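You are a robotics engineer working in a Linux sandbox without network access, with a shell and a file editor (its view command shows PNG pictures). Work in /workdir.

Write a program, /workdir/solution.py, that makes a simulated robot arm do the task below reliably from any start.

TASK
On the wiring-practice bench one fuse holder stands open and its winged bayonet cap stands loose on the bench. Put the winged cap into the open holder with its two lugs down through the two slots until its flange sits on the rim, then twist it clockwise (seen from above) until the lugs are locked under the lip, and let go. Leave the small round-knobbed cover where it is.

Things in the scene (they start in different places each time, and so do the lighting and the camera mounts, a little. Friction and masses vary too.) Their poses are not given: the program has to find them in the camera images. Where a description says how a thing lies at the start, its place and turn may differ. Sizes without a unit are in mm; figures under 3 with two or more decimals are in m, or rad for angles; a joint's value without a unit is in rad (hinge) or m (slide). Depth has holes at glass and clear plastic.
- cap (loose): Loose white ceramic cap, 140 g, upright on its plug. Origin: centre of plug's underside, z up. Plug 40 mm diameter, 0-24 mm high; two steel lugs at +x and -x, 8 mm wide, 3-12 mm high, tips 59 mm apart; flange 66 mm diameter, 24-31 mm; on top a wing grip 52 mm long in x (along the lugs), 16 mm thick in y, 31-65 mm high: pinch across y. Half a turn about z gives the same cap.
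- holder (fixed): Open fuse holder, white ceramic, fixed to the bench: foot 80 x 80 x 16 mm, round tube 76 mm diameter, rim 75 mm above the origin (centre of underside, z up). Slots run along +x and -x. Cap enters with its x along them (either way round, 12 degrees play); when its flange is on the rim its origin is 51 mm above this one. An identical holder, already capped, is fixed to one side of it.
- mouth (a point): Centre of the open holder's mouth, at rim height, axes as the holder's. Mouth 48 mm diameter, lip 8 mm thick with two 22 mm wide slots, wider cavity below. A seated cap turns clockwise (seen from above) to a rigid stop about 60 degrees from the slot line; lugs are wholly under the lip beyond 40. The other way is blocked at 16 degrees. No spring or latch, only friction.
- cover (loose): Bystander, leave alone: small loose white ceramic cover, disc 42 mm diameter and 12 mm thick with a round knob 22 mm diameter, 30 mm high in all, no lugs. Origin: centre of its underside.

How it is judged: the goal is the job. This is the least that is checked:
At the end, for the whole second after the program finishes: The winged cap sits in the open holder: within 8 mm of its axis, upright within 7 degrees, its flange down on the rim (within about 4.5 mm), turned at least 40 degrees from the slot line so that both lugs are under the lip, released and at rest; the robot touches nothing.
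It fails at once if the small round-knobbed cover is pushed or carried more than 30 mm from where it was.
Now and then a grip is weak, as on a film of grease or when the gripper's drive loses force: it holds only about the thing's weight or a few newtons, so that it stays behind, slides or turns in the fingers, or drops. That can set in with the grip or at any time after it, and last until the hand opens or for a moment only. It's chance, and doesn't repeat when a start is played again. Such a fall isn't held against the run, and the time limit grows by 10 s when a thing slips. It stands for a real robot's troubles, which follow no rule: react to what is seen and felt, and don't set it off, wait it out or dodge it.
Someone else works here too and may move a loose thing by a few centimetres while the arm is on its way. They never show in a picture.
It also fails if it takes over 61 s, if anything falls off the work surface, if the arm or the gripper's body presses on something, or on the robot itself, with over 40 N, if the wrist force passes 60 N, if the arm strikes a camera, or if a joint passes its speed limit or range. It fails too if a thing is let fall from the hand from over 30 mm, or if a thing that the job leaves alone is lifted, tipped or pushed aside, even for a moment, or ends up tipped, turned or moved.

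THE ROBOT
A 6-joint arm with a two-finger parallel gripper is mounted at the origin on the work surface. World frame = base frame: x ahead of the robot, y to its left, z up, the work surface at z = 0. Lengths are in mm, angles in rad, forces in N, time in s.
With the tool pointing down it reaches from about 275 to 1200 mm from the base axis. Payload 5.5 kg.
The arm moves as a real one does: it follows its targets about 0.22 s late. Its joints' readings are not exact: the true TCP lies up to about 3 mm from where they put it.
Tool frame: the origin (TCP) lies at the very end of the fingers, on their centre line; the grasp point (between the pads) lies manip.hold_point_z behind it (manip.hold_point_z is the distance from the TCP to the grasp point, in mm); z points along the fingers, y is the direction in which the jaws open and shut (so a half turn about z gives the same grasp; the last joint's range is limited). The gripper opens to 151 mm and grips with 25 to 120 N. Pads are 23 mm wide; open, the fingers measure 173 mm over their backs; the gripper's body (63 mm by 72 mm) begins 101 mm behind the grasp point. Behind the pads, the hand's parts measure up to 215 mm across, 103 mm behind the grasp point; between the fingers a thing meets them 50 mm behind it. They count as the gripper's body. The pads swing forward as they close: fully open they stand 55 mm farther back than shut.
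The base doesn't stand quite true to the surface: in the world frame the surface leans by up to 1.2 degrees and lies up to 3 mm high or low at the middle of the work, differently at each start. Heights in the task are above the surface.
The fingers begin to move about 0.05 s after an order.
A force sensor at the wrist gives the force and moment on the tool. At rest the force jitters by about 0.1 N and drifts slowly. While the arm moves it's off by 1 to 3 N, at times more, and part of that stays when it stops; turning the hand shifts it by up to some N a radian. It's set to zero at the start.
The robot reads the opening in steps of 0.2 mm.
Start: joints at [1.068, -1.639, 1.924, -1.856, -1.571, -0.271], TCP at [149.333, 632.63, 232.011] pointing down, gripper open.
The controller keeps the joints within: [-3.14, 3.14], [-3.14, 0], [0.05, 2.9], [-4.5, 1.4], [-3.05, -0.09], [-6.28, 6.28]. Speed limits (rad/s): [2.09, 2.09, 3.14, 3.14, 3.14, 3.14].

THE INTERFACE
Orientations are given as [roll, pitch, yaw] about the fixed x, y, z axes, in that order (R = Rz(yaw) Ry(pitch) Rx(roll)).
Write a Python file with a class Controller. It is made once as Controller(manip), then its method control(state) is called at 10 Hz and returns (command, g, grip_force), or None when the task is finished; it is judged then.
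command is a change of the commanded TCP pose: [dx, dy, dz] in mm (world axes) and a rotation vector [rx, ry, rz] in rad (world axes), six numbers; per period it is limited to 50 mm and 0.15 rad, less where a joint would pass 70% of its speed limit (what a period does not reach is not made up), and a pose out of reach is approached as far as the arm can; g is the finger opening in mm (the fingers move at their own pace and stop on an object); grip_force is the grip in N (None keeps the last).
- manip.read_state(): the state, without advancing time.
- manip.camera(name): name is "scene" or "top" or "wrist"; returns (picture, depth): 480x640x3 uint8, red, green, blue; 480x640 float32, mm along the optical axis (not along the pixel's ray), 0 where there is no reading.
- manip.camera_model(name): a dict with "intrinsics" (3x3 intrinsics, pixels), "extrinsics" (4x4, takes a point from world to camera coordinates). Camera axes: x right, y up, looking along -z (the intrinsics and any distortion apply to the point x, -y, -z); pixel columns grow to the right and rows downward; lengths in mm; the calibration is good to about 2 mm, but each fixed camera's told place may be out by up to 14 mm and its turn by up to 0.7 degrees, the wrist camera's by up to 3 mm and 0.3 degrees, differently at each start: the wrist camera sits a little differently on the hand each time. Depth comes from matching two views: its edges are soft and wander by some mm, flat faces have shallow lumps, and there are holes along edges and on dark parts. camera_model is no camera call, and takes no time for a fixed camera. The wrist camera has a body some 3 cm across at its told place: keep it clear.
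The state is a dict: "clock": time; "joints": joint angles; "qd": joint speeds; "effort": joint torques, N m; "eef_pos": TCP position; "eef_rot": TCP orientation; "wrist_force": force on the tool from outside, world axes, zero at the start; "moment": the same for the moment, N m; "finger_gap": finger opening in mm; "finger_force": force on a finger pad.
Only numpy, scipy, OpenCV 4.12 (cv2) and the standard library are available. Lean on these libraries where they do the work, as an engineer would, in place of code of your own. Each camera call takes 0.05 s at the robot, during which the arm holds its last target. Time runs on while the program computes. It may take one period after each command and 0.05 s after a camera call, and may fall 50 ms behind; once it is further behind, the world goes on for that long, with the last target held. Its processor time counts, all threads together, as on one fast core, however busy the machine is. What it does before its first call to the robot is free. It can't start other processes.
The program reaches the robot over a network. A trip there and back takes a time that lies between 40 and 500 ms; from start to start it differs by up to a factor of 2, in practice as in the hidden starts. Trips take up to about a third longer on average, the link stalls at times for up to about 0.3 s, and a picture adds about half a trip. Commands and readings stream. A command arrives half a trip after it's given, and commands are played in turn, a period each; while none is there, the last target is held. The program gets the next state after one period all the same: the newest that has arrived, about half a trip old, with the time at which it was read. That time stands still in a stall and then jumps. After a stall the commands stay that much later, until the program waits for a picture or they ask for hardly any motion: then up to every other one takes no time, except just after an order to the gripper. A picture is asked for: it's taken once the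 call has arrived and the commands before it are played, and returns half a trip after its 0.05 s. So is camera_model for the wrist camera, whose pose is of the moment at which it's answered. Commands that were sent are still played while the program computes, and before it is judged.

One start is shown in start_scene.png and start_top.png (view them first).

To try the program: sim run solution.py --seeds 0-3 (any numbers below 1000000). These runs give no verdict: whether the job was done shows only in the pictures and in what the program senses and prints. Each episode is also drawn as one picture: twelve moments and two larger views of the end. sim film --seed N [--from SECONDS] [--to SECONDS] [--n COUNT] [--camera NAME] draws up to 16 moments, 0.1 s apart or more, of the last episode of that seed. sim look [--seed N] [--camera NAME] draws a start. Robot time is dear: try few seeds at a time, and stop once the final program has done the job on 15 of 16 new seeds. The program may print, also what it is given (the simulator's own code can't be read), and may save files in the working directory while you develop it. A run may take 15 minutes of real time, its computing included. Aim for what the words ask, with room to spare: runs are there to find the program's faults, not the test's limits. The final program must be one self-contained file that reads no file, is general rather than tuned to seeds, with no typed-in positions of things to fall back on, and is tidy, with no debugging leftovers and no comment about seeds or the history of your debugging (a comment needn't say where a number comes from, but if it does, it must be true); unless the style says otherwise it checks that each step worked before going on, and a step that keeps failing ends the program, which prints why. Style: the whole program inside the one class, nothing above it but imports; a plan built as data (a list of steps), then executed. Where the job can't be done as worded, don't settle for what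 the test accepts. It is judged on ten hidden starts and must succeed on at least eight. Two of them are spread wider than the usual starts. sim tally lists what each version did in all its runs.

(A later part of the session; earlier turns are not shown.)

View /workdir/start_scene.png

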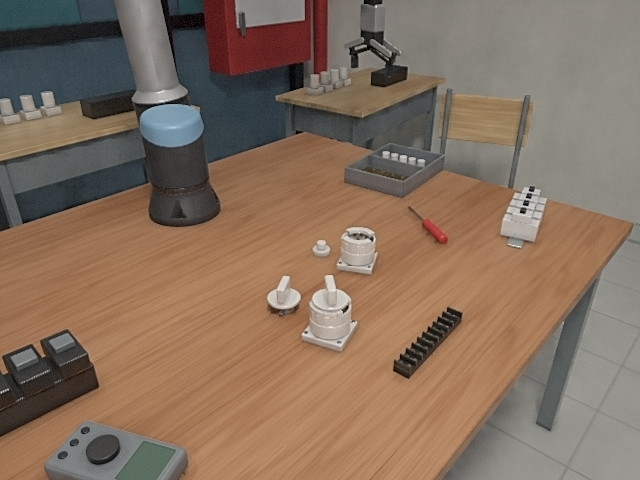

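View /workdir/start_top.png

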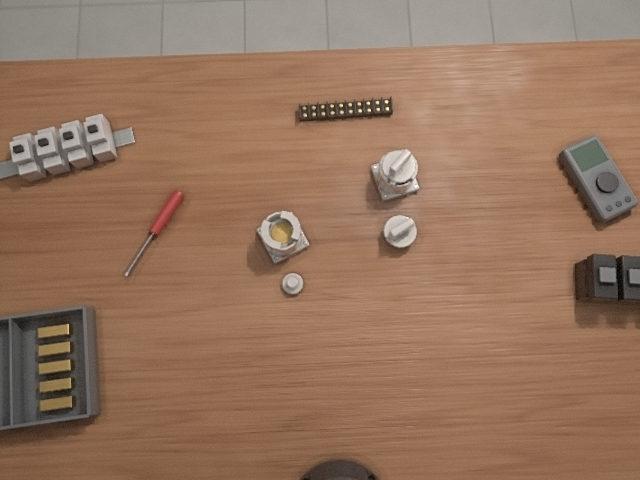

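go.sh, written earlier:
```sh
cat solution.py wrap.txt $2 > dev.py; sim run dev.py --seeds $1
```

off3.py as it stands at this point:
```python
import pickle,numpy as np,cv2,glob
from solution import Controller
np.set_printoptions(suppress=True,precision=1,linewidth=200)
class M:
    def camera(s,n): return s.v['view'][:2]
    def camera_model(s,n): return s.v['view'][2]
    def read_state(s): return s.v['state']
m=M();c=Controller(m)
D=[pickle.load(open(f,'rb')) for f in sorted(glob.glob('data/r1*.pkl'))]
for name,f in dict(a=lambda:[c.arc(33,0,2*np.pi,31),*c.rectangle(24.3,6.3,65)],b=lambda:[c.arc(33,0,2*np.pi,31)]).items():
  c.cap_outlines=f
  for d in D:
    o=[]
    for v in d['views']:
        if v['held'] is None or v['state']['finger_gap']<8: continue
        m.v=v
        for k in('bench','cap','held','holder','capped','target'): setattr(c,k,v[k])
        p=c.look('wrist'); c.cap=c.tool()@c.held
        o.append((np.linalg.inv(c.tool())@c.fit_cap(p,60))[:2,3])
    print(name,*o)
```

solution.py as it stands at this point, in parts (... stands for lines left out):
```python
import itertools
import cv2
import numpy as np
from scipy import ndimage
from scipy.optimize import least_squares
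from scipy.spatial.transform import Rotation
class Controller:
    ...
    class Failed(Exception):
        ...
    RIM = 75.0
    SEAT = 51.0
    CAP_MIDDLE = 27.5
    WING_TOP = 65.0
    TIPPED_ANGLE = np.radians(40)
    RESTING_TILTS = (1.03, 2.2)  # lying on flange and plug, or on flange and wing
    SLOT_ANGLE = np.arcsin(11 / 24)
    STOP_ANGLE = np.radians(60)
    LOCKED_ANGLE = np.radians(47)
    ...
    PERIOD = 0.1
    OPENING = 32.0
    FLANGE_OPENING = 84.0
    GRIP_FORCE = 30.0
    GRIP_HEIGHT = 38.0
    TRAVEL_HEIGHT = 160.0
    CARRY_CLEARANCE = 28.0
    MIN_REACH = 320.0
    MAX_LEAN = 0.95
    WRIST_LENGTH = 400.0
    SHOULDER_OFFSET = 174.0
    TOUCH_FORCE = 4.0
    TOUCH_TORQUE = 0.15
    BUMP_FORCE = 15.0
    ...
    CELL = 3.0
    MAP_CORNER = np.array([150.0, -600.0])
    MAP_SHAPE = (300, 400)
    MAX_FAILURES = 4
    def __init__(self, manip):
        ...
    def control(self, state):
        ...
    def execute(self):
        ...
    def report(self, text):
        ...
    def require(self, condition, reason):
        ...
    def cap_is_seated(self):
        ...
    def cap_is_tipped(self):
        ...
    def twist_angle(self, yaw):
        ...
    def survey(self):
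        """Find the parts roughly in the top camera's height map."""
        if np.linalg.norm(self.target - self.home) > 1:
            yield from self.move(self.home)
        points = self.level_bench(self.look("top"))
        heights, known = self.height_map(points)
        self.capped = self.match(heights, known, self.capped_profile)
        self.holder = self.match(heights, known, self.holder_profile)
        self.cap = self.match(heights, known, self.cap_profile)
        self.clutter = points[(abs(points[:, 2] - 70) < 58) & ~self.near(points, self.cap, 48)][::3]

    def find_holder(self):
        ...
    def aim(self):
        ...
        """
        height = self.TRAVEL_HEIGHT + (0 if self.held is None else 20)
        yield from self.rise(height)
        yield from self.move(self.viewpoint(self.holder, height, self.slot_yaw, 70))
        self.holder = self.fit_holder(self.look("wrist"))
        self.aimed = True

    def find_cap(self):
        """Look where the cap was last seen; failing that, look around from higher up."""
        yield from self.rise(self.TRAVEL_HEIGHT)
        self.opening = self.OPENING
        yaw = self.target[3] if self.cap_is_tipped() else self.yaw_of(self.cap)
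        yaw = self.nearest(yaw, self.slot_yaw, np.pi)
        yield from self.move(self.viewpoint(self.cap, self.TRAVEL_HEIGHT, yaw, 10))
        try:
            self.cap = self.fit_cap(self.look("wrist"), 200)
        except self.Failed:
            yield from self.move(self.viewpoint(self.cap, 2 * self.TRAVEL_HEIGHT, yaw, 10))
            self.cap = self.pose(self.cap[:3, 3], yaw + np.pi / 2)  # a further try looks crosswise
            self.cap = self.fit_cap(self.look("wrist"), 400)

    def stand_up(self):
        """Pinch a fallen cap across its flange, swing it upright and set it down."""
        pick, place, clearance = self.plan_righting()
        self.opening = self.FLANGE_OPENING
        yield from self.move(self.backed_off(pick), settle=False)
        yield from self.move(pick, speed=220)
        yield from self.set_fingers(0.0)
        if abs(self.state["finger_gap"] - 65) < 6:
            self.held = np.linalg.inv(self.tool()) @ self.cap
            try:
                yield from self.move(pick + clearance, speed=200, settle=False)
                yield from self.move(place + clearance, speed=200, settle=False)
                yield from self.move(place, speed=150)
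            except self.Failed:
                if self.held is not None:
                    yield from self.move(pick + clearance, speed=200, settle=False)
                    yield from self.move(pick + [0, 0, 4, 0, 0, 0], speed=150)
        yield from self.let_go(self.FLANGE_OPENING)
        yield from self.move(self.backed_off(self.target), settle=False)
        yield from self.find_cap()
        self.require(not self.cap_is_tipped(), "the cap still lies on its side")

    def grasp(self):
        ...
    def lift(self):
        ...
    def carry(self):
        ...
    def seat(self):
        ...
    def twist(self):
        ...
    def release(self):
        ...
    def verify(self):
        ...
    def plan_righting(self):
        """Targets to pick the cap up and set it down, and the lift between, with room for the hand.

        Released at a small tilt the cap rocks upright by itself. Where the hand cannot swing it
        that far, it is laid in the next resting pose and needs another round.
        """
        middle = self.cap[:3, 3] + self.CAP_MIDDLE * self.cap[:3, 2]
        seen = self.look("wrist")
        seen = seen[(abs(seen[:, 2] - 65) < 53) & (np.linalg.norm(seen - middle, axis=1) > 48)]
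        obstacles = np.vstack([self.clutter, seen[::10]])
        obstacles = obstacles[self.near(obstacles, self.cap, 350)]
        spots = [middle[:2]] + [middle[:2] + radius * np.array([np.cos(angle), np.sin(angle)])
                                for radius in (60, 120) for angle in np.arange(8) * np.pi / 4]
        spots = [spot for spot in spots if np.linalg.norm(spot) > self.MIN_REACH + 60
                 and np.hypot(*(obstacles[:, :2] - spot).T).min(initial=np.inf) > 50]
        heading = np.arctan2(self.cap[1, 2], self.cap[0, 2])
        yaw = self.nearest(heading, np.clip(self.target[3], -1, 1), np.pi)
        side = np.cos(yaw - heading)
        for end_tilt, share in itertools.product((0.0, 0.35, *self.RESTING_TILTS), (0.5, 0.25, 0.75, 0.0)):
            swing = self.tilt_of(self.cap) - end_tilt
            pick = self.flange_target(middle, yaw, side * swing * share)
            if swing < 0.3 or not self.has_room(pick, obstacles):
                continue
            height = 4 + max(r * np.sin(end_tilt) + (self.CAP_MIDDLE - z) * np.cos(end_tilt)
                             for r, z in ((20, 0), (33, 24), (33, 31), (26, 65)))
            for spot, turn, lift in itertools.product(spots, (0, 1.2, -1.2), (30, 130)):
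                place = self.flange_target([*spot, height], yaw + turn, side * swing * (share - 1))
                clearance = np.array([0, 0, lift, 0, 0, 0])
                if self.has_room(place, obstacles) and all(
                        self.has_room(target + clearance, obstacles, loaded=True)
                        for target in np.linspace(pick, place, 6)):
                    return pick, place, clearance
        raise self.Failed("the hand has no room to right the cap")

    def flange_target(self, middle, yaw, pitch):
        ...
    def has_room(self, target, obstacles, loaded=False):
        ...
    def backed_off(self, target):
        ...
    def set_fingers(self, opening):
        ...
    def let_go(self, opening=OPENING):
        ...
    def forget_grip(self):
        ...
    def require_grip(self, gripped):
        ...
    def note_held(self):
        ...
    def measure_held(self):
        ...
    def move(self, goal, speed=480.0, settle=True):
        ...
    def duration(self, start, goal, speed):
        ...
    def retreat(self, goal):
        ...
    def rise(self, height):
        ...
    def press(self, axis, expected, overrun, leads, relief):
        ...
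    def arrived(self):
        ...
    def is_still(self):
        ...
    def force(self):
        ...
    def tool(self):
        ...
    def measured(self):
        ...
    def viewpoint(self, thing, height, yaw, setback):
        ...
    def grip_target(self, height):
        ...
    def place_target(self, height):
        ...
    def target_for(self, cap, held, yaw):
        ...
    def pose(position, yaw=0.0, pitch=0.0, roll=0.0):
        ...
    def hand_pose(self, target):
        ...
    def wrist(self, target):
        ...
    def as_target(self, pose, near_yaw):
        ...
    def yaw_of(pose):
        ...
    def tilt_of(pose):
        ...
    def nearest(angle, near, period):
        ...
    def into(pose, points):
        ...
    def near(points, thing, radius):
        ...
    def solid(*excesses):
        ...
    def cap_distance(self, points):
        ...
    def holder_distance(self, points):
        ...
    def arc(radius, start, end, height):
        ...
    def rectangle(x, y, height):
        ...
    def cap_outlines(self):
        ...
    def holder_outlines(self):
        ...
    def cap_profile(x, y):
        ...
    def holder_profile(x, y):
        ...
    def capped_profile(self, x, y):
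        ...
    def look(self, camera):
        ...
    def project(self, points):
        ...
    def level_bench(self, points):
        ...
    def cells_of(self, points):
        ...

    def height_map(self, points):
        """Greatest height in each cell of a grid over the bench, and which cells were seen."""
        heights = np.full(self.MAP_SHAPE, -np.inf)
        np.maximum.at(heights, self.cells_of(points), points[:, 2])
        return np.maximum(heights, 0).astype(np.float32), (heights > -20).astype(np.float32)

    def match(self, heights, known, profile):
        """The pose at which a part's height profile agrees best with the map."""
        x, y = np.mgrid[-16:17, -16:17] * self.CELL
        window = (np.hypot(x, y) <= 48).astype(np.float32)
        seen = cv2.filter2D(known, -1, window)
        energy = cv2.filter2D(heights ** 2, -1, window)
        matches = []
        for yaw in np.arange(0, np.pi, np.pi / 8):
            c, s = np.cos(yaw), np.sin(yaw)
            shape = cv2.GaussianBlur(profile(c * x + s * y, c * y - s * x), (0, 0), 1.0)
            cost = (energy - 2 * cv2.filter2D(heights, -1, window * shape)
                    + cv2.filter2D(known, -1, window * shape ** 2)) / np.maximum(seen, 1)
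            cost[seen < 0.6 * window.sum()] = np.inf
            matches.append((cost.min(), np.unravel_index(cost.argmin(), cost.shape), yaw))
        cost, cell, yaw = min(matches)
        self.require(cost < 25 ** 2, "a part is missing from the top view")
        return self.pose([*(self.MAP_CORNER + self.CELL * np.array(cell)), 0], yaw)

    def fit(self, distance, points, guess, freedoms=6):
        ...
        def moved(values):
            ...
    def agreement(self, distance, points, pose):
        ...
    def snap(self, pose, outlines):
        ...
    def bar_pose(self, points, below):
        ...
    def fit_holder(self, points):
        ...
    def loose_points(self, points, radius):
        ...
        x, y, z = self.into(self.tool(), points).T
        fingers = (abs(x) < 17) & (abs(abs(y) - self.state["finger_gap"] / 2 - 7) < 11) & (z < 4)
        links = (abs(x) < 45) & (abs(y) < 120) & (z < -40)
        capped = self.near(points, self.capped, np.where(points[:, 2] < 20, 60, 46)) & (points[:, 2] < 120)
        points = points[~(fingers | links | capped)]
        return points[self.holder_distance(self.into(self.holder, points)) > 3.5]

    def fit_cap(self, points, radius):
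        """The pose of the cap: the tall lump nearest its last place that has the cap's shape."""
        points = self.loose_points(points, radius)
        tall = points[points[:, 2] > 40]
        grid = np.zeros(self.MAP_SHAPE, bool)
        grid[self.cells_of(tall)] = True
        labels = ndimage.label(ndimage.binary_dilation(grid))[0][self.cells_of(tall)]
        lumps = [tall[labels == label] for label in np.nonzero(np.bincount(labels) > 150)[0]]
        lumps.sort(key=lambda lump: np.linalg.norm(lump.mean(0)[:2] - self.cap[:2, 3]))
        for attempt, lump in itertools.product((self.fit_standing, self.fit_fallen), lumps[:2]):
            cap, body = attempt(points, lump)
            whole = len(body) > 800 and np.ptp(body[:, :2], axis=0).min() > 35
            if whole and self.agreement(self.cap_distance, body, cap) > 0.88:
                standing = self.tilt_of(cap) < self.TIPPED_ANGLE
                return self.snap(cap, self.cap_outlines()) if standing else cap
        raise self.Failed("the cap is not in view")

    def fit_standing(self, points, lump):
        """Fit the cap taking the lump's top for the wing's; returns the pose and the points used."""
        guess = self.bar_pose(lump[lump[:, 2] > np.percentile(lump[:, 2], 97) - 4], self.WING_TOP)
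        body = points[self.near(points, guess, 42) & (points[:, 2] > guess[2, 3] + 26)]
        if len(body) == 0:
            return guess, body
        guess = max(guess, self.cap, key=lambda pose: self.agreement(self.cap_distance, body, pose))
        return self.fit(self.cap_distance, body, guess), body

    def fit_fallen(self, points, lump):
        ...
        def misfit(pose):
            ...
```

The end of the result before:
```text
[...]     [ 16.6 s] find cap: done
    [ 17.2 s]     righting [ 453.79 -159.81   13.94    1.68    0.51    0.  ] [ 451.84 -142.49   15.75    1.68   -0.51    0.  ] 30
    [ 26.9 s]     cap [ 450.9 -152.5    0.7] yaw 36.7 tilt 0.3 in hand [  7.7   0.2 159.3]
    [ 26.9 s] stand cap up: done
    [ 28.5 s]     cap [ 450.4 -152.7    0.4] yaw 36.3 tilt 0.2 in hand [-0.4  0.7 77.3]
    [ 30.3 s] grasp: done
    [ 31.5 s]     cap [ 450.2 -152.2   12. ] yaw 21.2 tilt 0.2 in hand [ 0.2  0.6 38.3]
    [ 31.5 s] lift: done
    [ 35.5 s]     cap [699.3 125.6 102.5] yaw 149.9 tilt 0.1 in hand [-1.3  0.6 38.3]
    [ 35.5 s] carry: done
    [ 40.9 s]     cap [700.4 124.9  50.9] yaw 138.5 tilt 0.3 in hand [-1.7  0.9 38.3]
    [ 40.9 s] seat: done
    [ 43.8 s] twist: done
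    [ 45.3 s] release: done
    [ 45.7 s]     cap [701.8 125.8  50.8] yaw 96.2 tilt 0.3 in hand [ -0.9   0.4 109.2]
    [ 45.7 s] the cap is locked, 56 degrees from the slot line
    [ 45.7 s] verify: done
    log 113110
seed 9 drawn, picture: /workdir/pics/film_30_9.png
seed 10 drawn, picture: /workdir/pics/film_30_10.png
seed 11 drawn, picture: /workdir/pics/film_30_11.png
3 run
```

```bash
cd /workdir; python3 - <<'E'
s=open('solution.py').read()
def rep(a,b):
    global s
    assert s.count(a)==1,(s.count(a),a)
    s=s.replace(a,b)
rep("((20, 0), (33, 24), (33, 31), (26, 65)))\n","((20, 0), (29.5, 3), (33, 24), (33, 31), (26, 65)))\n            turns = [0.0, 1.2, -1.2]\n            if end_tilt in self.RESTING_TILTS:\n                turns.sort(key=lambda turn: -np.cos(heading + turn - np.arctan2(middle[1], middle[0])))\n")
rep("product(spots, (0, 1.2, -1.2), (30, 130))","product(spots, turns, (30, 130))")
rep("it is laid in the next resting pose and needs another round.","it is laid in the next resting pose, wing away from the base, for another round.")
rep("MIN_REACH = 320.0","MIN_REACH = 305.0")
rep("self.MIN_REACH + 60","self.MIN_REACH + 70")
open('solution.py','w').write(s)
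E
cat > off4.py <<'E'
import pickle,numpy as np,cv2,glob
from solution import Controller
np.set_printoptions(suppress=True,precision=1,linewidth=200)
class M:
    def camera(s,n): return s.v['view'][:2]
    def camera_model(s,n): return s.v['view'][2]
    def read_state(s): return s.v['state']
import builtins,solution
def mn(*a,**k):
    r=builtins.min(*a,**k)
    if len(a)==1 and isinstance(r,tuple): L.append(round(float(np.sqrt(r[0])),1))
    return r
solution.min=mn
for f in sorted(glob.glob('data/r1*.pkl')):
    d=pickle.load(open(f,'rb')); m=M();c=Controller(m);m.v=d['views'][0];c.target=m.v['target']
    H,K=c.height_map(c.level_bench(c.look('top'))); o=[]
    for pr in (c.capped_profile,c.holder_profile,c.cap_profile):
        L=[];T=c.match(H,K,pr);ce=c.cells_of(T[None,:3,3]);h,k=H.copy(),K.copy()
        for a in (h,k): cv2.circle(a,(int(ce[1][0]),int(ce[0][0])),16,0,-1)
        try: T2=c.match(h,k,pr)[:2,3]
        except c.Failed: T2=None
        o.append(f'{L} {T2}')
    print(*o,sep=' | ')
E
python3 off4.py
sh go.sh 9-9 inj.txt | grep -v "holder\|survey\|aim"
cat > inj2.txt <<'E'

_B2 = Controller
class Controller(_B2):
    """dev only: opens the fingers once when the carried cap is near the holder"""
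    def control(self,state):
        r=super().control(state)
        if r and self.lifted and self.held is not None and not hasattr(self,'_t'):
            if np.linalg.norm(self.target[:2]-self.holder[:2,3])<8+(self.holder[0,3]*7.3%1)*45: self._t=state['clock']+.1
        if r and hasattr(self,'_t') and self._t<state['clock']<self._t+0.3:
            print('inject',state['clock'],(self.measured()[:3]-self.holder[:3,3]).round()); return r[0],22,r[2]
        return r
E
sh go.sh 13-15 inj2.txt | grep -v "find holder\|survey\|aim"
```

```text
[14.0, 25.2] None | [10.4, 20.9] [ 621. -555.] | [5.1, 16.6] [333. 528.]
[12.9, 28.7] None | [12.1, 21.0] [ 621. -549.] | [5.6, 15.4] [ 282. -600.]
[13.8, 29.4] None | [13.6, 20.4] [ 612. -555.] | [5.7, 15.8] [ 666. -516.]
[12.4, 28.6] None | [14.4, 21.5] [ 606. -552.] | [6.5, 17.0] [330. 540.]
[13.8, 29.2] None | [11.6, 21.2] [ 591. -567.] | [7.4, 15.3] [ 687. -510.]
[12.7, 27.3] None | [11.6, 20.5] [ 630. -552.] | [7.2, 15.3] [ 687. -513.]
[11.8, 27.5] None | [12.5, 20.7] [ 618. -561.] | [7.8, 15.2] [ 204. -600.]
[12.8, 27.3] None | [11.9, 21.2] [ 621. -558.] | [8.3, 16.1] [ 672. -516.]
[12.2, 29.0] None | [15.3, 20.2] [ 609. -561.] | [9.2, 14.8] [ 666. -516.]
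[13.2, 24.1] [ 405. -531.] | [13.2, 21.3] [ 621. -561.] | [5.7, 15.8] [ 684. -528.]
[13.2, 28.1] None | [13.6, 21.0] [ 618. -555.] | [6.2, 17.2] [222. 462.]
seed 9: stopped at 71.00 s: out of time (71.0 s, 2.31 s of it while the program computed)
  peaks (forces smoothed over 0.04 s; joint_speed as a share of its limit): {'wrist_N': 5.96, 'joint_speed': 0.57}; upsets: ['cap was moved 22 mm at 3.2 s']
  printed:
    [  8.4 s]     cap [423.2 -86.4   0.8] yaw 132.3 tilt 0.1 in hand [  3.9  20.7 159.2]
    [  8.4 s] find cap: done
    [ 10.6 s]     cap [422.7 -86.6   0.8] yaw 131.2 tilt 0.0 in hand [-0.2  0.5 77. ]
    [ 12.6 s] grasp: done
    [ 14.1 s]     cap [422.  -87.2  12.3] yaw 131.2 tilt 0.2 in hand [ 0.2  0.9 38.3]
    [ 14.1 s] lift: done
    inject 14.9667 [443. -71. 141.]
    inject 15.0667 [457. -60. 141.]
    inject 15.1667 [473. -49. 141.]
    [ 15.7 s] carry: failed, the cap has left the fingers
    [ 20.3 s] find cap: failed, the cap is not in view
    [ 23.5 s]     cap [431.8  23.6  44.4] yaw 56.3 tilt 125.2 in hand [ 60.1 -67.7 115.6]
    [ 23.5 s] find cap: done
    [ 24.2 s]     righting [417.37  33.18  11.32   2.56   0.29   0.  ] [416.01  49.41  30.25   1.36  -0.87   0.  ] 30
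    [ 37.5 s] stand cap up: failed, the cap is not in view
    [ 40.7 s]     cap [407.   10.3  14.9] yaw 167.7 tilt 58.0 in hand [  9.7   3.3 145.2]
    [ 40.7 s] find cap: done
    [ 41.4 s]     righting [409.95  24.57  13.68  -1.77  -0.51   0.  ] [413.46  41.67  15.76  -1.77   0.51   0.  ] 30
    [ 53.0 s]     cap [412.3  34.3   0.1] yaw 165.0 tilt 0.2 in hand [ 10.8  -1.  159.9]
    [ 53.0 s] stand cap up: done
    [ 54.8 s]     cap [411.9  34.1  -0. ] yaw 165.3 tilt 0.2 in hand [-0.4  1.2 77.1]
    [ 56.8 s] grasp: done
    [ 58.5 s]     cap [411.9  34.1   0.2] yaw 153.0 tilt 0.5 in hand [ 0.1  0.9 49.7]
    [ 59.0 s] lift: failed, the cap slid 11 mm in the fingers
    [ 61.2 s]     cap [412.7  34.9   0.1] yaw 164.1 tilt 0.1 in hand [ 10.6  -1.  159.9]
    [ 61.2 s] find cap: done
    [ 63.1 s]     cap [412.1  34.5  -0. ] yaw 162.7 tilt 0.1 in hand [-0.5  1.5 77.1]
    [ 65.1 s] grasp: done
    [ 66.7 s]     cap [411.9  34.6  11.6] yaw 148.0 tilt 0.1 in hand [-0.1  0.9 38.3]
    [ 66.7 s] lift: done
    [ 69.5 s]     cap [554.8  13.8 102.9] yaw 13.5 tilt 0.2 in hand [-0.7  0.7 38.2]
    [ 69.5 s] carry: done
seed 9 drawn, picture: /workdir/pics/film_31_9.png
1 run
seed 13: ran (74.22 s, 1.77 s of it while the program computed)
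  peaks (forces smoothed over 0.04 s; joint_speed as a share of its limit): {'wrist_N': 12.45, 'joint_speed': 0.55}; upsets: ['cap was moved 32 mm at 2.4 s']
  printed:
    [  4.7 s]     holder [ 619.7 -203.    -0.1] yaw 165.9 capped [651. 150.] cap [504. 189.]
    [  7.0 s]     holder [ 618.5 -203.6   -0.3] yaw 165.7 capped [641. 145.] cap [494. 184.]
    [  9.6 s]     cap [475.  156.   -1.9] yaw 167.8 tilt 0.4 in hand [  3.5  33.  161.9]
    [  9.6 s] find cap: done
    [ 12.0 s]     cap [475.3 155.9  -2.1] yaw 168.3 tilt 0.3 in hand [ 0.3  0.1 77.2]
    [ 14.1 s] grasp: done
    [ 15.7 s]     cap [475.  154.6   4.1] yaw 157.6 tilt 0.3 in hand [ 0.1  1.3 43.7]
    [ 16.9 s] lift: failed, the cap slid 5 mm in the fingers
    [ 19.0 s]     cap [475.6 155.   -1.7] yaw 166.4 tilt 0.4 in hand [ 10.6  -0.5 161.7]
    [ 19.0 s] find cap: done
    [ 20.8 s]     cap [475.6 155.   -2.1] yaw 165.6 tilt 0.2 in hand [ 0.  -0.  77.4]
    [ 23.0 s] grasp: done
    [ 24.5 s]     cap [474.6 154.    9.4] yaw 151.1 tilt 0.4 in hand [-0.5  1.2 38.3]
    [ 24.5 s] lift: done
    inject 26.8917 [-44. 116. 141.]
    inject 27.0333 [-31.  82. 141.]
    inject 27.1417 [-22.  60. 141.]
    [ 27.7 s] carry: failed, the cap has left the fingers
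    [ 29.5 s]     cap [ 571.8 -108.3   43.7] yaw 39.5 tilt 125.1 in hand [-57.1 -78.4 116.3]
    [ 29.5 s] find cap: done
    [ 30.2 s]     righting [563.73 -98.58  12.85  -0.88  -0.58   0.  ] [551.19 -83.48  26.82  -0.88   0.58   0.  ] 30
    [ 40.1 s]     cap [ 574.9 -115.    13.9] yaw 40.8 tilt 58.0 in hand [ 16.5   1.8 146.1]
    [ 40.1 s] stand cap up: failed, the cap still lies on its side
    [ 41.6 s]     cap [ 573.9 -116.    13.7] yaw 38.9 tilt 57.6 in hand [ 10.1   1.4 146.3]
    [ 41.6 s] find cap: done
    [ 42.1 s]     righting [ 563.76 -105.6    12.7    -0.8    -0.5     0.  ] [551.62 -93.23  15.72  -0.8    0.5    0.  ] 30
    [ 52.0 s]     cap [558.9 -98.2  -0.6] yaw 33.9 tilt 0.2 in hand [ 11.9   0.2 160.6]
    [ 52.0 s] stand cap up: done
    [ 53.8 s]     cap [558.5 -98.3  -1. ] yaw 38.7 tilt 0.4 in hand [-0.4  1.1 77.4]
    [ 55.8 s] grasp: done
    [ 57.2 s]     cap [558.  -97.9  10.4] yaw 24.8 tilt 0.3 in hand [-0.   0.8 38.5]
    [ 57.2 s] lift: done
    [ 60.2 s]     cap [ 616.9 -203.6  102.6] yaw 151.1 tilt 0.2 in hand [-1.4  1.2 38.4]
    [ 60.2 s] carry: done
    [ 67.1 s]     cap [ 618.6 -203.6   50.3] yaw 153.8 tilt 0.2 in hand [-1.1  1.2 38.5]
    [ 67.1 s] seat: done
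    [ 70.4 s] twist: done
    [ 72.2 s] release: done
    [ 72.7 s]     cap [ 618.3 -201.8   50.4] yaw 106.4 tilt 0.3 in hand [ -1.5   1.4 109.6]
    [ 72.7 s] the cap is locked, 59 degrees from the slot line
    [ 72.7 s] verify: done
    log 114209
seed 14: ran (53.08 s, 1.07 s of it while the program computed)
  peaks (forces smoothed over 0.04 s; joint_speed as a share of its limit): {'wrist_N': 11.99, 'joint_speed': 0.57}
  printed:
    [  4.2 s]     holder [701.5 -32.5  -0. ] yaw 20.0 capped [630. 153.] cap [558. 252.]
    [  5.6 s]     holder [701.4 -32.5  -0. ] yaw 20.3 capped [632. 141.] cap [560. 240.]
    [  7.8 s]     cap [560.8 238.2  -2.6] yaw 3.3 tilt 0.3 in hand [ 10.4   2.2 162.6]
    [  7.8 s] find cap: done
    [  9.4 s]     cap [560.9 237.4  -3. ] yaw 3.5 tilt 0.3 in hand [ 0.1  0.8 77.3]
    [ 11.4 s] grasp: done
    [ 12.6 s]     cap [560.7 237.8   8.8] yaw 170.8 tilt 0.3 in hand [-0.1 -0.4 38.2]
    [ 12.6 s] lift: done
    inject 14.85 [-40.  78. 182.]
    inject 14.9667 [-27.  54. 182.]
    inject 15.0583 [-19.  37. 182.]
    [ 15.5 s] carry: failed, the cap has left the fingers
    [ 18.8 s]     cap [ 826.9 -241.5   44.2] yaw 17.4 tilt 125.2 in hand [ 55.8 241.7 275.8]
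    [ 18.8 s] find cap: done
    [ 19.4 s]     righting [ 829.45 -249.29   17.41    1.89   -0.92    0.  ] [ 848.15 -263.68   26.19    3.09    0.92    0.  ] 30
    [ 32.6 s]     cap [ 812.8 -263.8    1.7] yaw 85.3 tilt 0.0 in hand [  8.1 -11.6 158.3]
    [ 32.6 s] stand cap up: done
    [ 34.2 s]     cap [ 812.8 -264.3    1.4] yaw 88.0 tilt 0.2 in hand [-0.5 -0.4 77.3]
    [ 36.1 s] grasp: done
    [ 37.4 s]     cap [ 812.1 -264.7   13.1] yaw 75.2 tilt 0.4 in hand [-0.4 -0.9 38.2]
    [ 37.4 s] lift: done
    [ 40.5 s]     cap [701.1 -33.2 102.9] yaw 19.2 tilt 0.2 in hand [-0.9 -0.3 38.1]
    [ 40.5 s] carry: done
    [ 46.5 s]     cap [701.2 -32.4  51.1] yaw 7.6 tilt 0.4 in hand [-0.9 -0.4 38.1]
    [ 46.5 s] seat: done
    [ 49.6 s] twist: done
    [ 51.2 s] release: done
    [ 51.6 s]     cap [703.1 -31.7  50.8] yaw 140.8 tilt 0.4 in hand [  0.2  -1.1 109.1]
    [ 51.6 s] the cap is locked, 60 degrees from the slot line
    [ 51.6 s] verify: done
    log 112896
seed 15: ran (36.98 s, 0.97 s of it while the program computed)
  peaks (forces smoothed over 0.04 s; joint_speed as a share of its limit): {'wrist_N': 8.95, 'joint_speed': 0.51}
  printed:
    [  3.5 s]     holder [579.5 142.   -0. ] yaw 153.4 capped [ 666. -201.] cap [ 420. -150.]
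    [  5.7 s]     holder [582.6 142.7  -0.4] yaw 153.1 capped [ 664. -203.] cap [ 418. -152.]
    [  8.7 s]     cap [ 418.  -153.4    1. ] yaw 32.2 tilt 0.6 in hand [  9.3   1.3 159. ]
    [  8.7 s] find cap: done
    [ 10.3 s]     cap [ 418.5 -152.9    0.7] yaw 31.2 tilt 0.1 in hand [ 0.7 -0.1 77.3]
    [ 12.3 s] grasp: done
    [ 13.7 s]     cap [ 416.6 -149.7   12.2] yaw 15.7 tilt 0.1 in hand [ 0.1 -3.5 38.4]
    [ 13.7 s] lift: done
    inject 15.9417 [-40. -74. 142.]
    inject 16.0333 [-29. -55. 142.]
    [ 16.4 s] carry: failed, the cap has left the fingers
    [ 17.9 s]     cap [565.8 127.1  74.9] yaw 140.6 tilt 0.5 in hand [ 1.9 16.5 85.1]
    [ 17.9 s] find cap: done
    [ 19.5 s]     cap [566.7 126.2  75. ] yaw 140.0 tilt 0.4 in hand [ 1.2 -3.3 76.9]
    [ 21.4 s] grasp: done
    [ 22.7 s]     cap [566.8 125.7  86.6] yaw 127.5 tilt 0.3 in hand [ 0.6 -3.3 38.3]
    [ 22.7 s] lift: done
    [ 24.5 s]     cap [581.3 143.3 102.5] yaw 137.4 tilt 0.1 in hand [-0.6 -3.4 38.2]
    [ 24.5 s] carry: done
    [ 30.4 s]     cap [582.6 142.3  51.2] yaw 141.0 tilt 0.1 in hand [-0.2 -3.2 38.3]
    [ 30.4 s] seat: done
    [ 33.6 s] twist: done
    [ 35.1 s] release: done
    [ 35.6 s]     cap [586.8 141.   51.1] yaw 94.5 tilt 1.0 in hand [ -1.2  -5.4 108.9]
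    [ 35.6 s] the cap is locked, 59 degrees from the slot line
    [ 35.6 s] verify: done
    log 113220
seed 13 drawn, picture: /workdir/pics/film_34_13.png
seed 14 drawn, picture: /workdir/pics/film_34_14.png
seed 15 drawn, picture: /workdir/pics/film_34_15.png
3 run
```

```bash
cd /workdir; cat > off5.py <<'E'
import pickle,numpy as np,cv2,sys,time
from solution import Controller
np.set_printoptions(suppress=True,precision=1,linewidth=200)
class M:
    def camera(s,n): return s.v['view'][:2]
    def camera_model(s,n): return s.v['view'][2]
    def read_state(s): return s.v['state']
m=M();c=Controller(m);O=[]
ff=c.fit_fallen
def f2(p,l):
    cap,b=ff(p,l); print('   fallen',len(l),l.mean(0),len(b),cap[:3,3],np.degrees(c.tilt_of(cap)).round(),c.agreement(c.cap_distance,b,cap).round(2)); return cap,b
c.fit_fallen=f2
for v in pickle.load(open(f'data/r{sys.argv[1]}.pkl','rb'))['views']:
    if not float(sys.argv[2])<v['state']['clock']<float(sys.argv[3]): continue
    m.v=v
    for k in('bench','cap','held','holder','capped','target'): setattr(c,k,v[k])
    p=c.look('wrist'); print(v['state']['clock'],c.target,c.cap[:3,3]); O.append(cv2.resize(v['view'][0][...,::-1],(480,360)))
    try: print('  ->',c.fit_cap(p,300)[:3,3])
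    except c.Failed as e: print('  ->',e)
O+=[O[0]*0]*(-len(O)%4)
cv2.imwrite('m.png',np.vstack([np.hstack(O[i:i+4]) for i in range(0,len(O),4)]))
E
python3 off5.py 112795 15.5 42
```

View /workdir/m.png

```text
18.0 [463.6 -45.9 160.   -0.4   0.    0. ] [472.7 -50.1 103.4]
   fallen 345 [437.4  32.   44.1] 595 [462.8  35.3  -0.6] 46.0 0.97
  -> the cap is not in view
20.3333 [463.6 -45.9 320.   -0.4   0.    0. ] [472.7 -50.1 103.4]
   fallen 1119 [419.1  33.7  49.3] 1449 [408.6  27.9  49.6] 144.0 0.71
  -> the cap is not in view
23.525 [468.5 -59.2 160.    1.1   0.    0. ] [472.7 -50.1 103.4]
   fallen 3811 [417.4  35.7  49.8] 4856 [431.8  23.6  44.4] 125.0 0.99
  -> [431.8  23.6  44.4]
24.2333 [468.5 -59.2 160.    1.1   0.    0. ] [431.8  23.6  44.4]
  -> [431.9  24.   44.6]
35.2583 [405.9   3.6 160.    1.4   0.    0. ] [408.   13.4  28.5]
   fallen 4115 [413.8  42.7  49.2] 4639 [412.3  11.2  17.8] 61.0 0.87
  -> the cap is not in view
37.5333 [405.9   3.6 320.    1.4   0.    0. ] [408.   13.4  28.5]
   fallen 1926 [413.   44.1  49.1] 2171 [420.9  66.5  44.5] 122.0 0.66
  -> the cap is not in view
40.6583 [398.2  15.5 160.   -0.2   0.    0. ] [408.   13.4  28.5]
   fallen 3605 [416.7  39.7  49.1] 4581 [407.   10.3  14.9] 58.0 1.0
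  -> [407.   10.3  14.9]
41.4 [398.2  15.5 160.   -0.2   0.    0. ] [407.   10.3  14.9]
  -> [407.   10.3  14.9]
```

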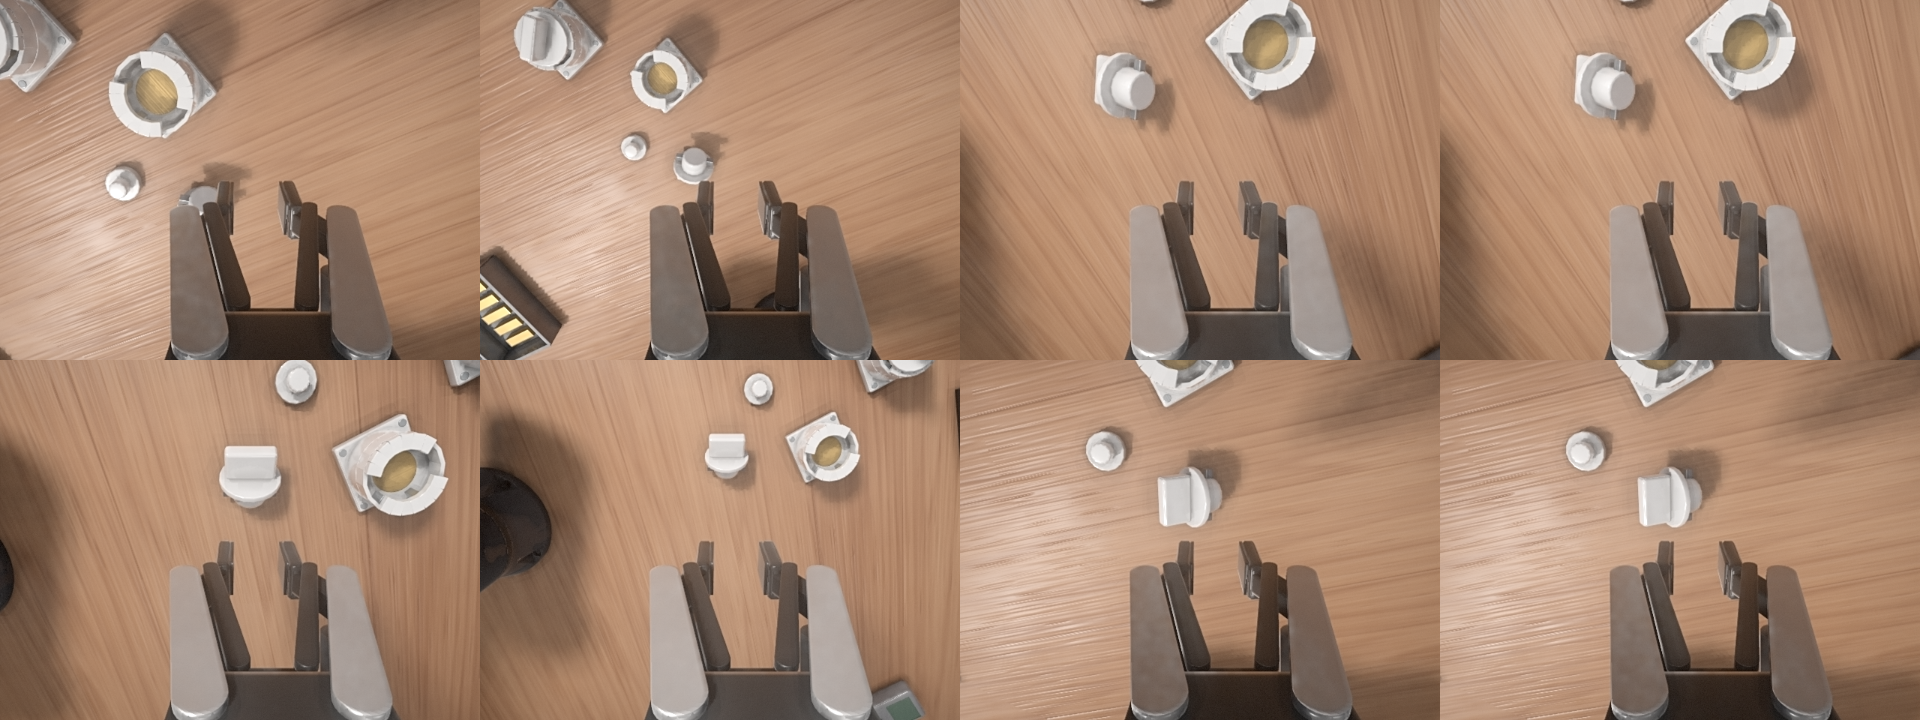

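```bash
cd /workdir; python3 - <<'E'
s=open('solution.py').read()
def rep(a,b):
    global s
    assert s.count(a)==1,(s.count(a),a)
    s=s.replace(a,b)
a=s.index("    def find_cap"); b=s.index("    def stand_up")
s=s[:a]+'''    def find_cap(self):
        """Look where the cap was last seen; failing that, at any new lump or from higher up."""
        yield from self.rise(self.TRAVEL_HEIGHT)
        self.opening = self.OPENING
        height = self.TRAVEL_HEIGHT
        yaw = self.target[3] if self.cap_is_tipped() else self.yaw_of(self.cap)
        for _ in range(3):
            yaw = self.nearest(yaw, self.slot_yaw, np.pi)
            yield from self.move(self.viewpoint(self.cap, height, yaw, 10))
            points = self.look("wrist")
            try:
                self.cap = self.fit_cap(points, 1.25 * height)
                return
            except self.Failed:
                lumps = [self.pose(lump.mean(0)) for lump in self.lumps(self.loose_points(points, 400))]
            tall_clutter = self.clutter[self.clutter[:, 2] > 35]
            new = [lump for lump in lumps if not self.near(tall_clutter, lump, 20).any()]
            height = self.TRAVEL_HEIGHT if new else 2 * self.TRAVEL_HEIGHT
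            yaw += 0.9
            self.cap = self.pose((new[0] if new else self.cap)[:3, 3], yaw)
        raise self.Failed("the cap is not to be seen")

'''+s[b:]
a=s.index("    def fit_cap"); b=s.index("    def fit_standing")
s=s[:a]+'''    def lumps(self, points):
        """The separate groups of points taller than the cover, nearest the cap's last place first."""
        tall = points[points[:, 2] > 40]
        grid = np.zeros(self.MAP_SHAPE, bool)
        grid[self.cells_of(tall)] = True
        labels = ndimage.label(ndimage.binary_dilation(grid))[0][self.cells_of(tall)]
        groups = [tall[labels == label] for label in np.nonzero(np.bincount(labels) > 150)[0]]
        return sorted(groups, key=lambda group: np.linalg.norm(group.mean(0)[:2] - self.cap[:2, 3]))

    def fit_cap(self, points, radius):
        """The pose of the cap: the lump nearest its last place that has the cap's shape."""
        points = self.loose_points(points, radius)
        attempts = ((self.fit_standing, 0.88), (self.fit_fallen, 0.82))
        for (attempt, needed), lump in itertools.product(attempts, self.lumps(points)[:2]):
            cap, body = attempt(points, lump)
            whole = len(body) > 800 and np.ptp(body[:, :2], axis=0).min() > 35
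            if whole and self.agreement(self.cap_distance, body, cap) > needed:
                standing = self.tilt_of(cap) < self.TIPPED_ANGLE
                return self.snap(cap, self.cap_outlines()) if standing else cap
        raise self.Failed("nothing in view has the cap's shape")

'''+s[b:]
rep('''        heights, known = self.height_map(points)
        self.capped = self.match(heights, known, self.capped_profile)
        self.holder = self.match(heights, known, self.holder_profile)
        self.cap = self.match(heights, known, self.cap_profile)
''','''        self.capped = self.match(points, self.capped_profile)
        rest = points[~self.near(points, self.capped, 46)]
        self.holder = self.match(rest, self.holder_profile)
        self.cap = self.match(rest[~self.near(rest, self.holder, 46)], self.cap_profile)
''')
rep('''    def match(self, heights, known, profile):
        """The pose at which a part's height profile agrees best with the map."""
''','''    def match(self, points, profile):
        """The pose at which a part's height profile agrees best with the points' height map."""
        heights, known = self.height_map(points)
''')
open('solution.py','w').write(s)
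E
python3 - <<'E'
import pickle,numpy as np,glob,sys
sys.path.insert(0,'/workdir')
from solution import Controller
class M:
    def camera(s,n): return s.v['view'][:2]
    def camera_model(s,n): return s.v['view'][2]
    def read_state(s): return s.v['state']
for f in sorted(glob.glob('/workdir/data/r1*.pkl')):
    d=pickle.load(open(f,'rb')); m=M();c=Controller(m);m.v=d['views'][0];c.target=c.home=m.v['target']
    list(c.survey()); v=d['views'][1]
    print([np.linalg.norm(getattr(c,k)[:2,3]-v[k][:2,3]).round() for k in('holder',)],c.cap[:2,3],v['cap'][:2,3].round())
E
sim run solution.py --seeds 100-105
```

```text
[np.float64(0.0)] [453.  66.] [452.  68.]
[np.float64(0.0)] [516. 177.] [517. 172.]
[np.float64(0.0)] [528.  45.] [535.  46.]
[np.float64(0.0)] [498.   6.] [505.  13.]
[np.float64(0.0)] [453. -72.] [442. -76.]
[np.float64(0.0)] [ 561. -123.] [ 550. -125.]
[np.float64(0.0)] [507. 204.] [505. 217.]
[np.float64(0.0)] [558. 252.] [560. 240.]
[np.float64(0.0)] [ 432. -141.] [ 436. -135.]
[np.float64(0.0)] [ 423. -243.] [ 438. -241.]
[np.float64(0.0)] [543.  57.] [544.  69.]
[np.float64(0.0)] [ 420. -150.] [ 418. -152.]
[np.float64(0.0)] [504. 189.] [494. 184.]
[np.float64(0.0)] [ 408. -201.] [ 406. -196.]
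seed 100: ran (27.82 s, 0.54 s of it while the program computed)
  peaks (forces smoothed over 0.04 s; joint_speed as a share of its limit): {'wrist_N': 12.82, 'joint_speed': 0.47}
  printed:
    [  0.1 s] survey: done
    [  4.0 s] find holder: done
    [  6.3 s] aim: done
    [  8.4 s] find cap: done
    [ 11.8 s] grasp: done
    [ 13.0 s] lift: done
    [ 15.8 s] carry: done
    [ 21.5 s] seat: done
    [ 24.5 s] twist: done
    [ 26.0 s] release: done
    [ 26.5 s] the cap is locked, 56 degrees from the slot line
    [ 26.5 s] verify: done
seed 101: ran (28.71 s, 0.7 s of it while the program computed)
  peaks (forces smoothed over 0.04 s; joint_speed as a share of its limit): {'wrist_N': 14.16, 'joint_speed': 0.49}
  printed:
    [  0.2 s] survey: done
    [  4.2 s] find holder: done
    [  6.0 s] aim: done
    [  8.0 s] find cap: done
    [ 11.7 s] grasp: done
    [ 13.0 s] lift: done
    [ 15.9 s] carry: done
    [ 22.0 s] seat: done
    [ 25.2 s] twist: done
    [ 26.8 s] release: done
    [ 27.3 s] the cap is locked, 59 degrees from the slot line
    [ 27.3 s] verify: done
seed 102: ran (39.64 s, 0.84 s of it while the program computed)
  peaks (forces smoothed over 0.04 s; joint_speed as a share of its limit): {'wrist_N': 13.01, 'joint_speed': 0.43}; upsets: ['cap was moved 26 mm at 3.1 s']
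  printed:
    [  0.2 s] survey: done
    [  4.5 s] find holder: done
    [  6.6 s] aim: done
    [  8.8 s] find cap: done
    [ 12.8 s] grasp: done
    [ 14.9 s] lift: failed, the cap slid 12 mm in the fingers
    [ 17.0 s] find cap: done
    [ 20.7 s] grasp: done
    [ 22.1 s] lift: done
    [ 25.3 s] carry: done
    [ 32.7 s] seat: done
    [ 35.9 s] twist: done
    [ 37.6 s] release: done
    [ 38.2 s] the cap is locked, 58 degrees from the slot line
    [ 38.2 s] verify: done
seed 103: ran (29.82 s, 0.72 s of it while the program computed)
  peaks (forces smoothed over 0.04 s; joint_speed as a share of its limit): {'wrist_N': 13.07, 'joint_speed': 0.53}; upsets: ['cap was moved 18 mm at 2.4 s']
  printed:
    [  0.2 s] survey: done
    [  4.4 s] find holder: done
    [  6.0 s] aim: done
    [  8.4 s] find cap: done
    [ 12.0 s] grasp: done
    [ 13.3 s] lift: done
    [ 16.5 s] carry: done
    [ 23.2 s] seat: done
    [ 26.4 s] twist: done
    [ 28.0 s] release: done
    [ 28.5 s] the cap is locked, 59 degrees from the slot line
    [ 28.5 s] verify: done
seed 104: ran (29.3 s, 0.86 s of it while the program computed)
  peaks (forces smoothed over 0.04 s; joint_speed as a share of its limit): {'wrist_N': 13.17, 'joint_speed': 0.43}
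  printed:
    [  0.2 s] survey: done
    [  3.8 s] find holder: done
    [  6.3 s] aim: done
    [  8.4 s] find cap: done
    [ 12.1 s] grasp: done
    [ 13.4 s] lift: done
    [ 16.1 s] carry: done
    [ 22.5 s] seat: done
    [ 25.8 s] twist: done
    [ 27.4 s] release: done
    [ 27.9 s] the cap is locked, 59 degrees from the slot line
    [ 27.9 s] verify: done
seed 105: ran (29.25 s, 0.92 s of it while the program computed)
  peaks (forces smoothed over 0.04 s; joint_speed as a share of its limit): {'wrist_N': 11.69, 'joint_speed': 0.39}; upsets: ['cap was moved 29 mm at 6.8 s']
  printed:
    [  0.1 s] survey: done
    [  3.9 s] find holder: done
    [  5.6 s] aim: done
    [  7.9 s] find cap: done
    [ 11.8 s] grasp: done
    [ 13.2 s] lift: done
    [ 16.8 s] carry: done
    [ 23.0 s] seat: done
    [ 25.9 s] twist: done
    [ 27.4 s] release: done
    [ 27.8 s] the cap is locked, 59 degrees from the slot line
    [ 27.8 s] verify: done
seed 100 drawn, picture: /workdir/pics/film_40_100.png
seed 101 drawn, picture: /workdir/pics/film_40_101.png
seed 102 drawn, picture: /workdir/pics/film_40_102.png
seed 103 drawn, picture: /workdir/pics/film_40_103.png
seed 104 drawn, picture: /workdir/pics/film_40_104.png
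seed 105 drawn, picture: /workdir/pics/film_40_105.png
6 run
```

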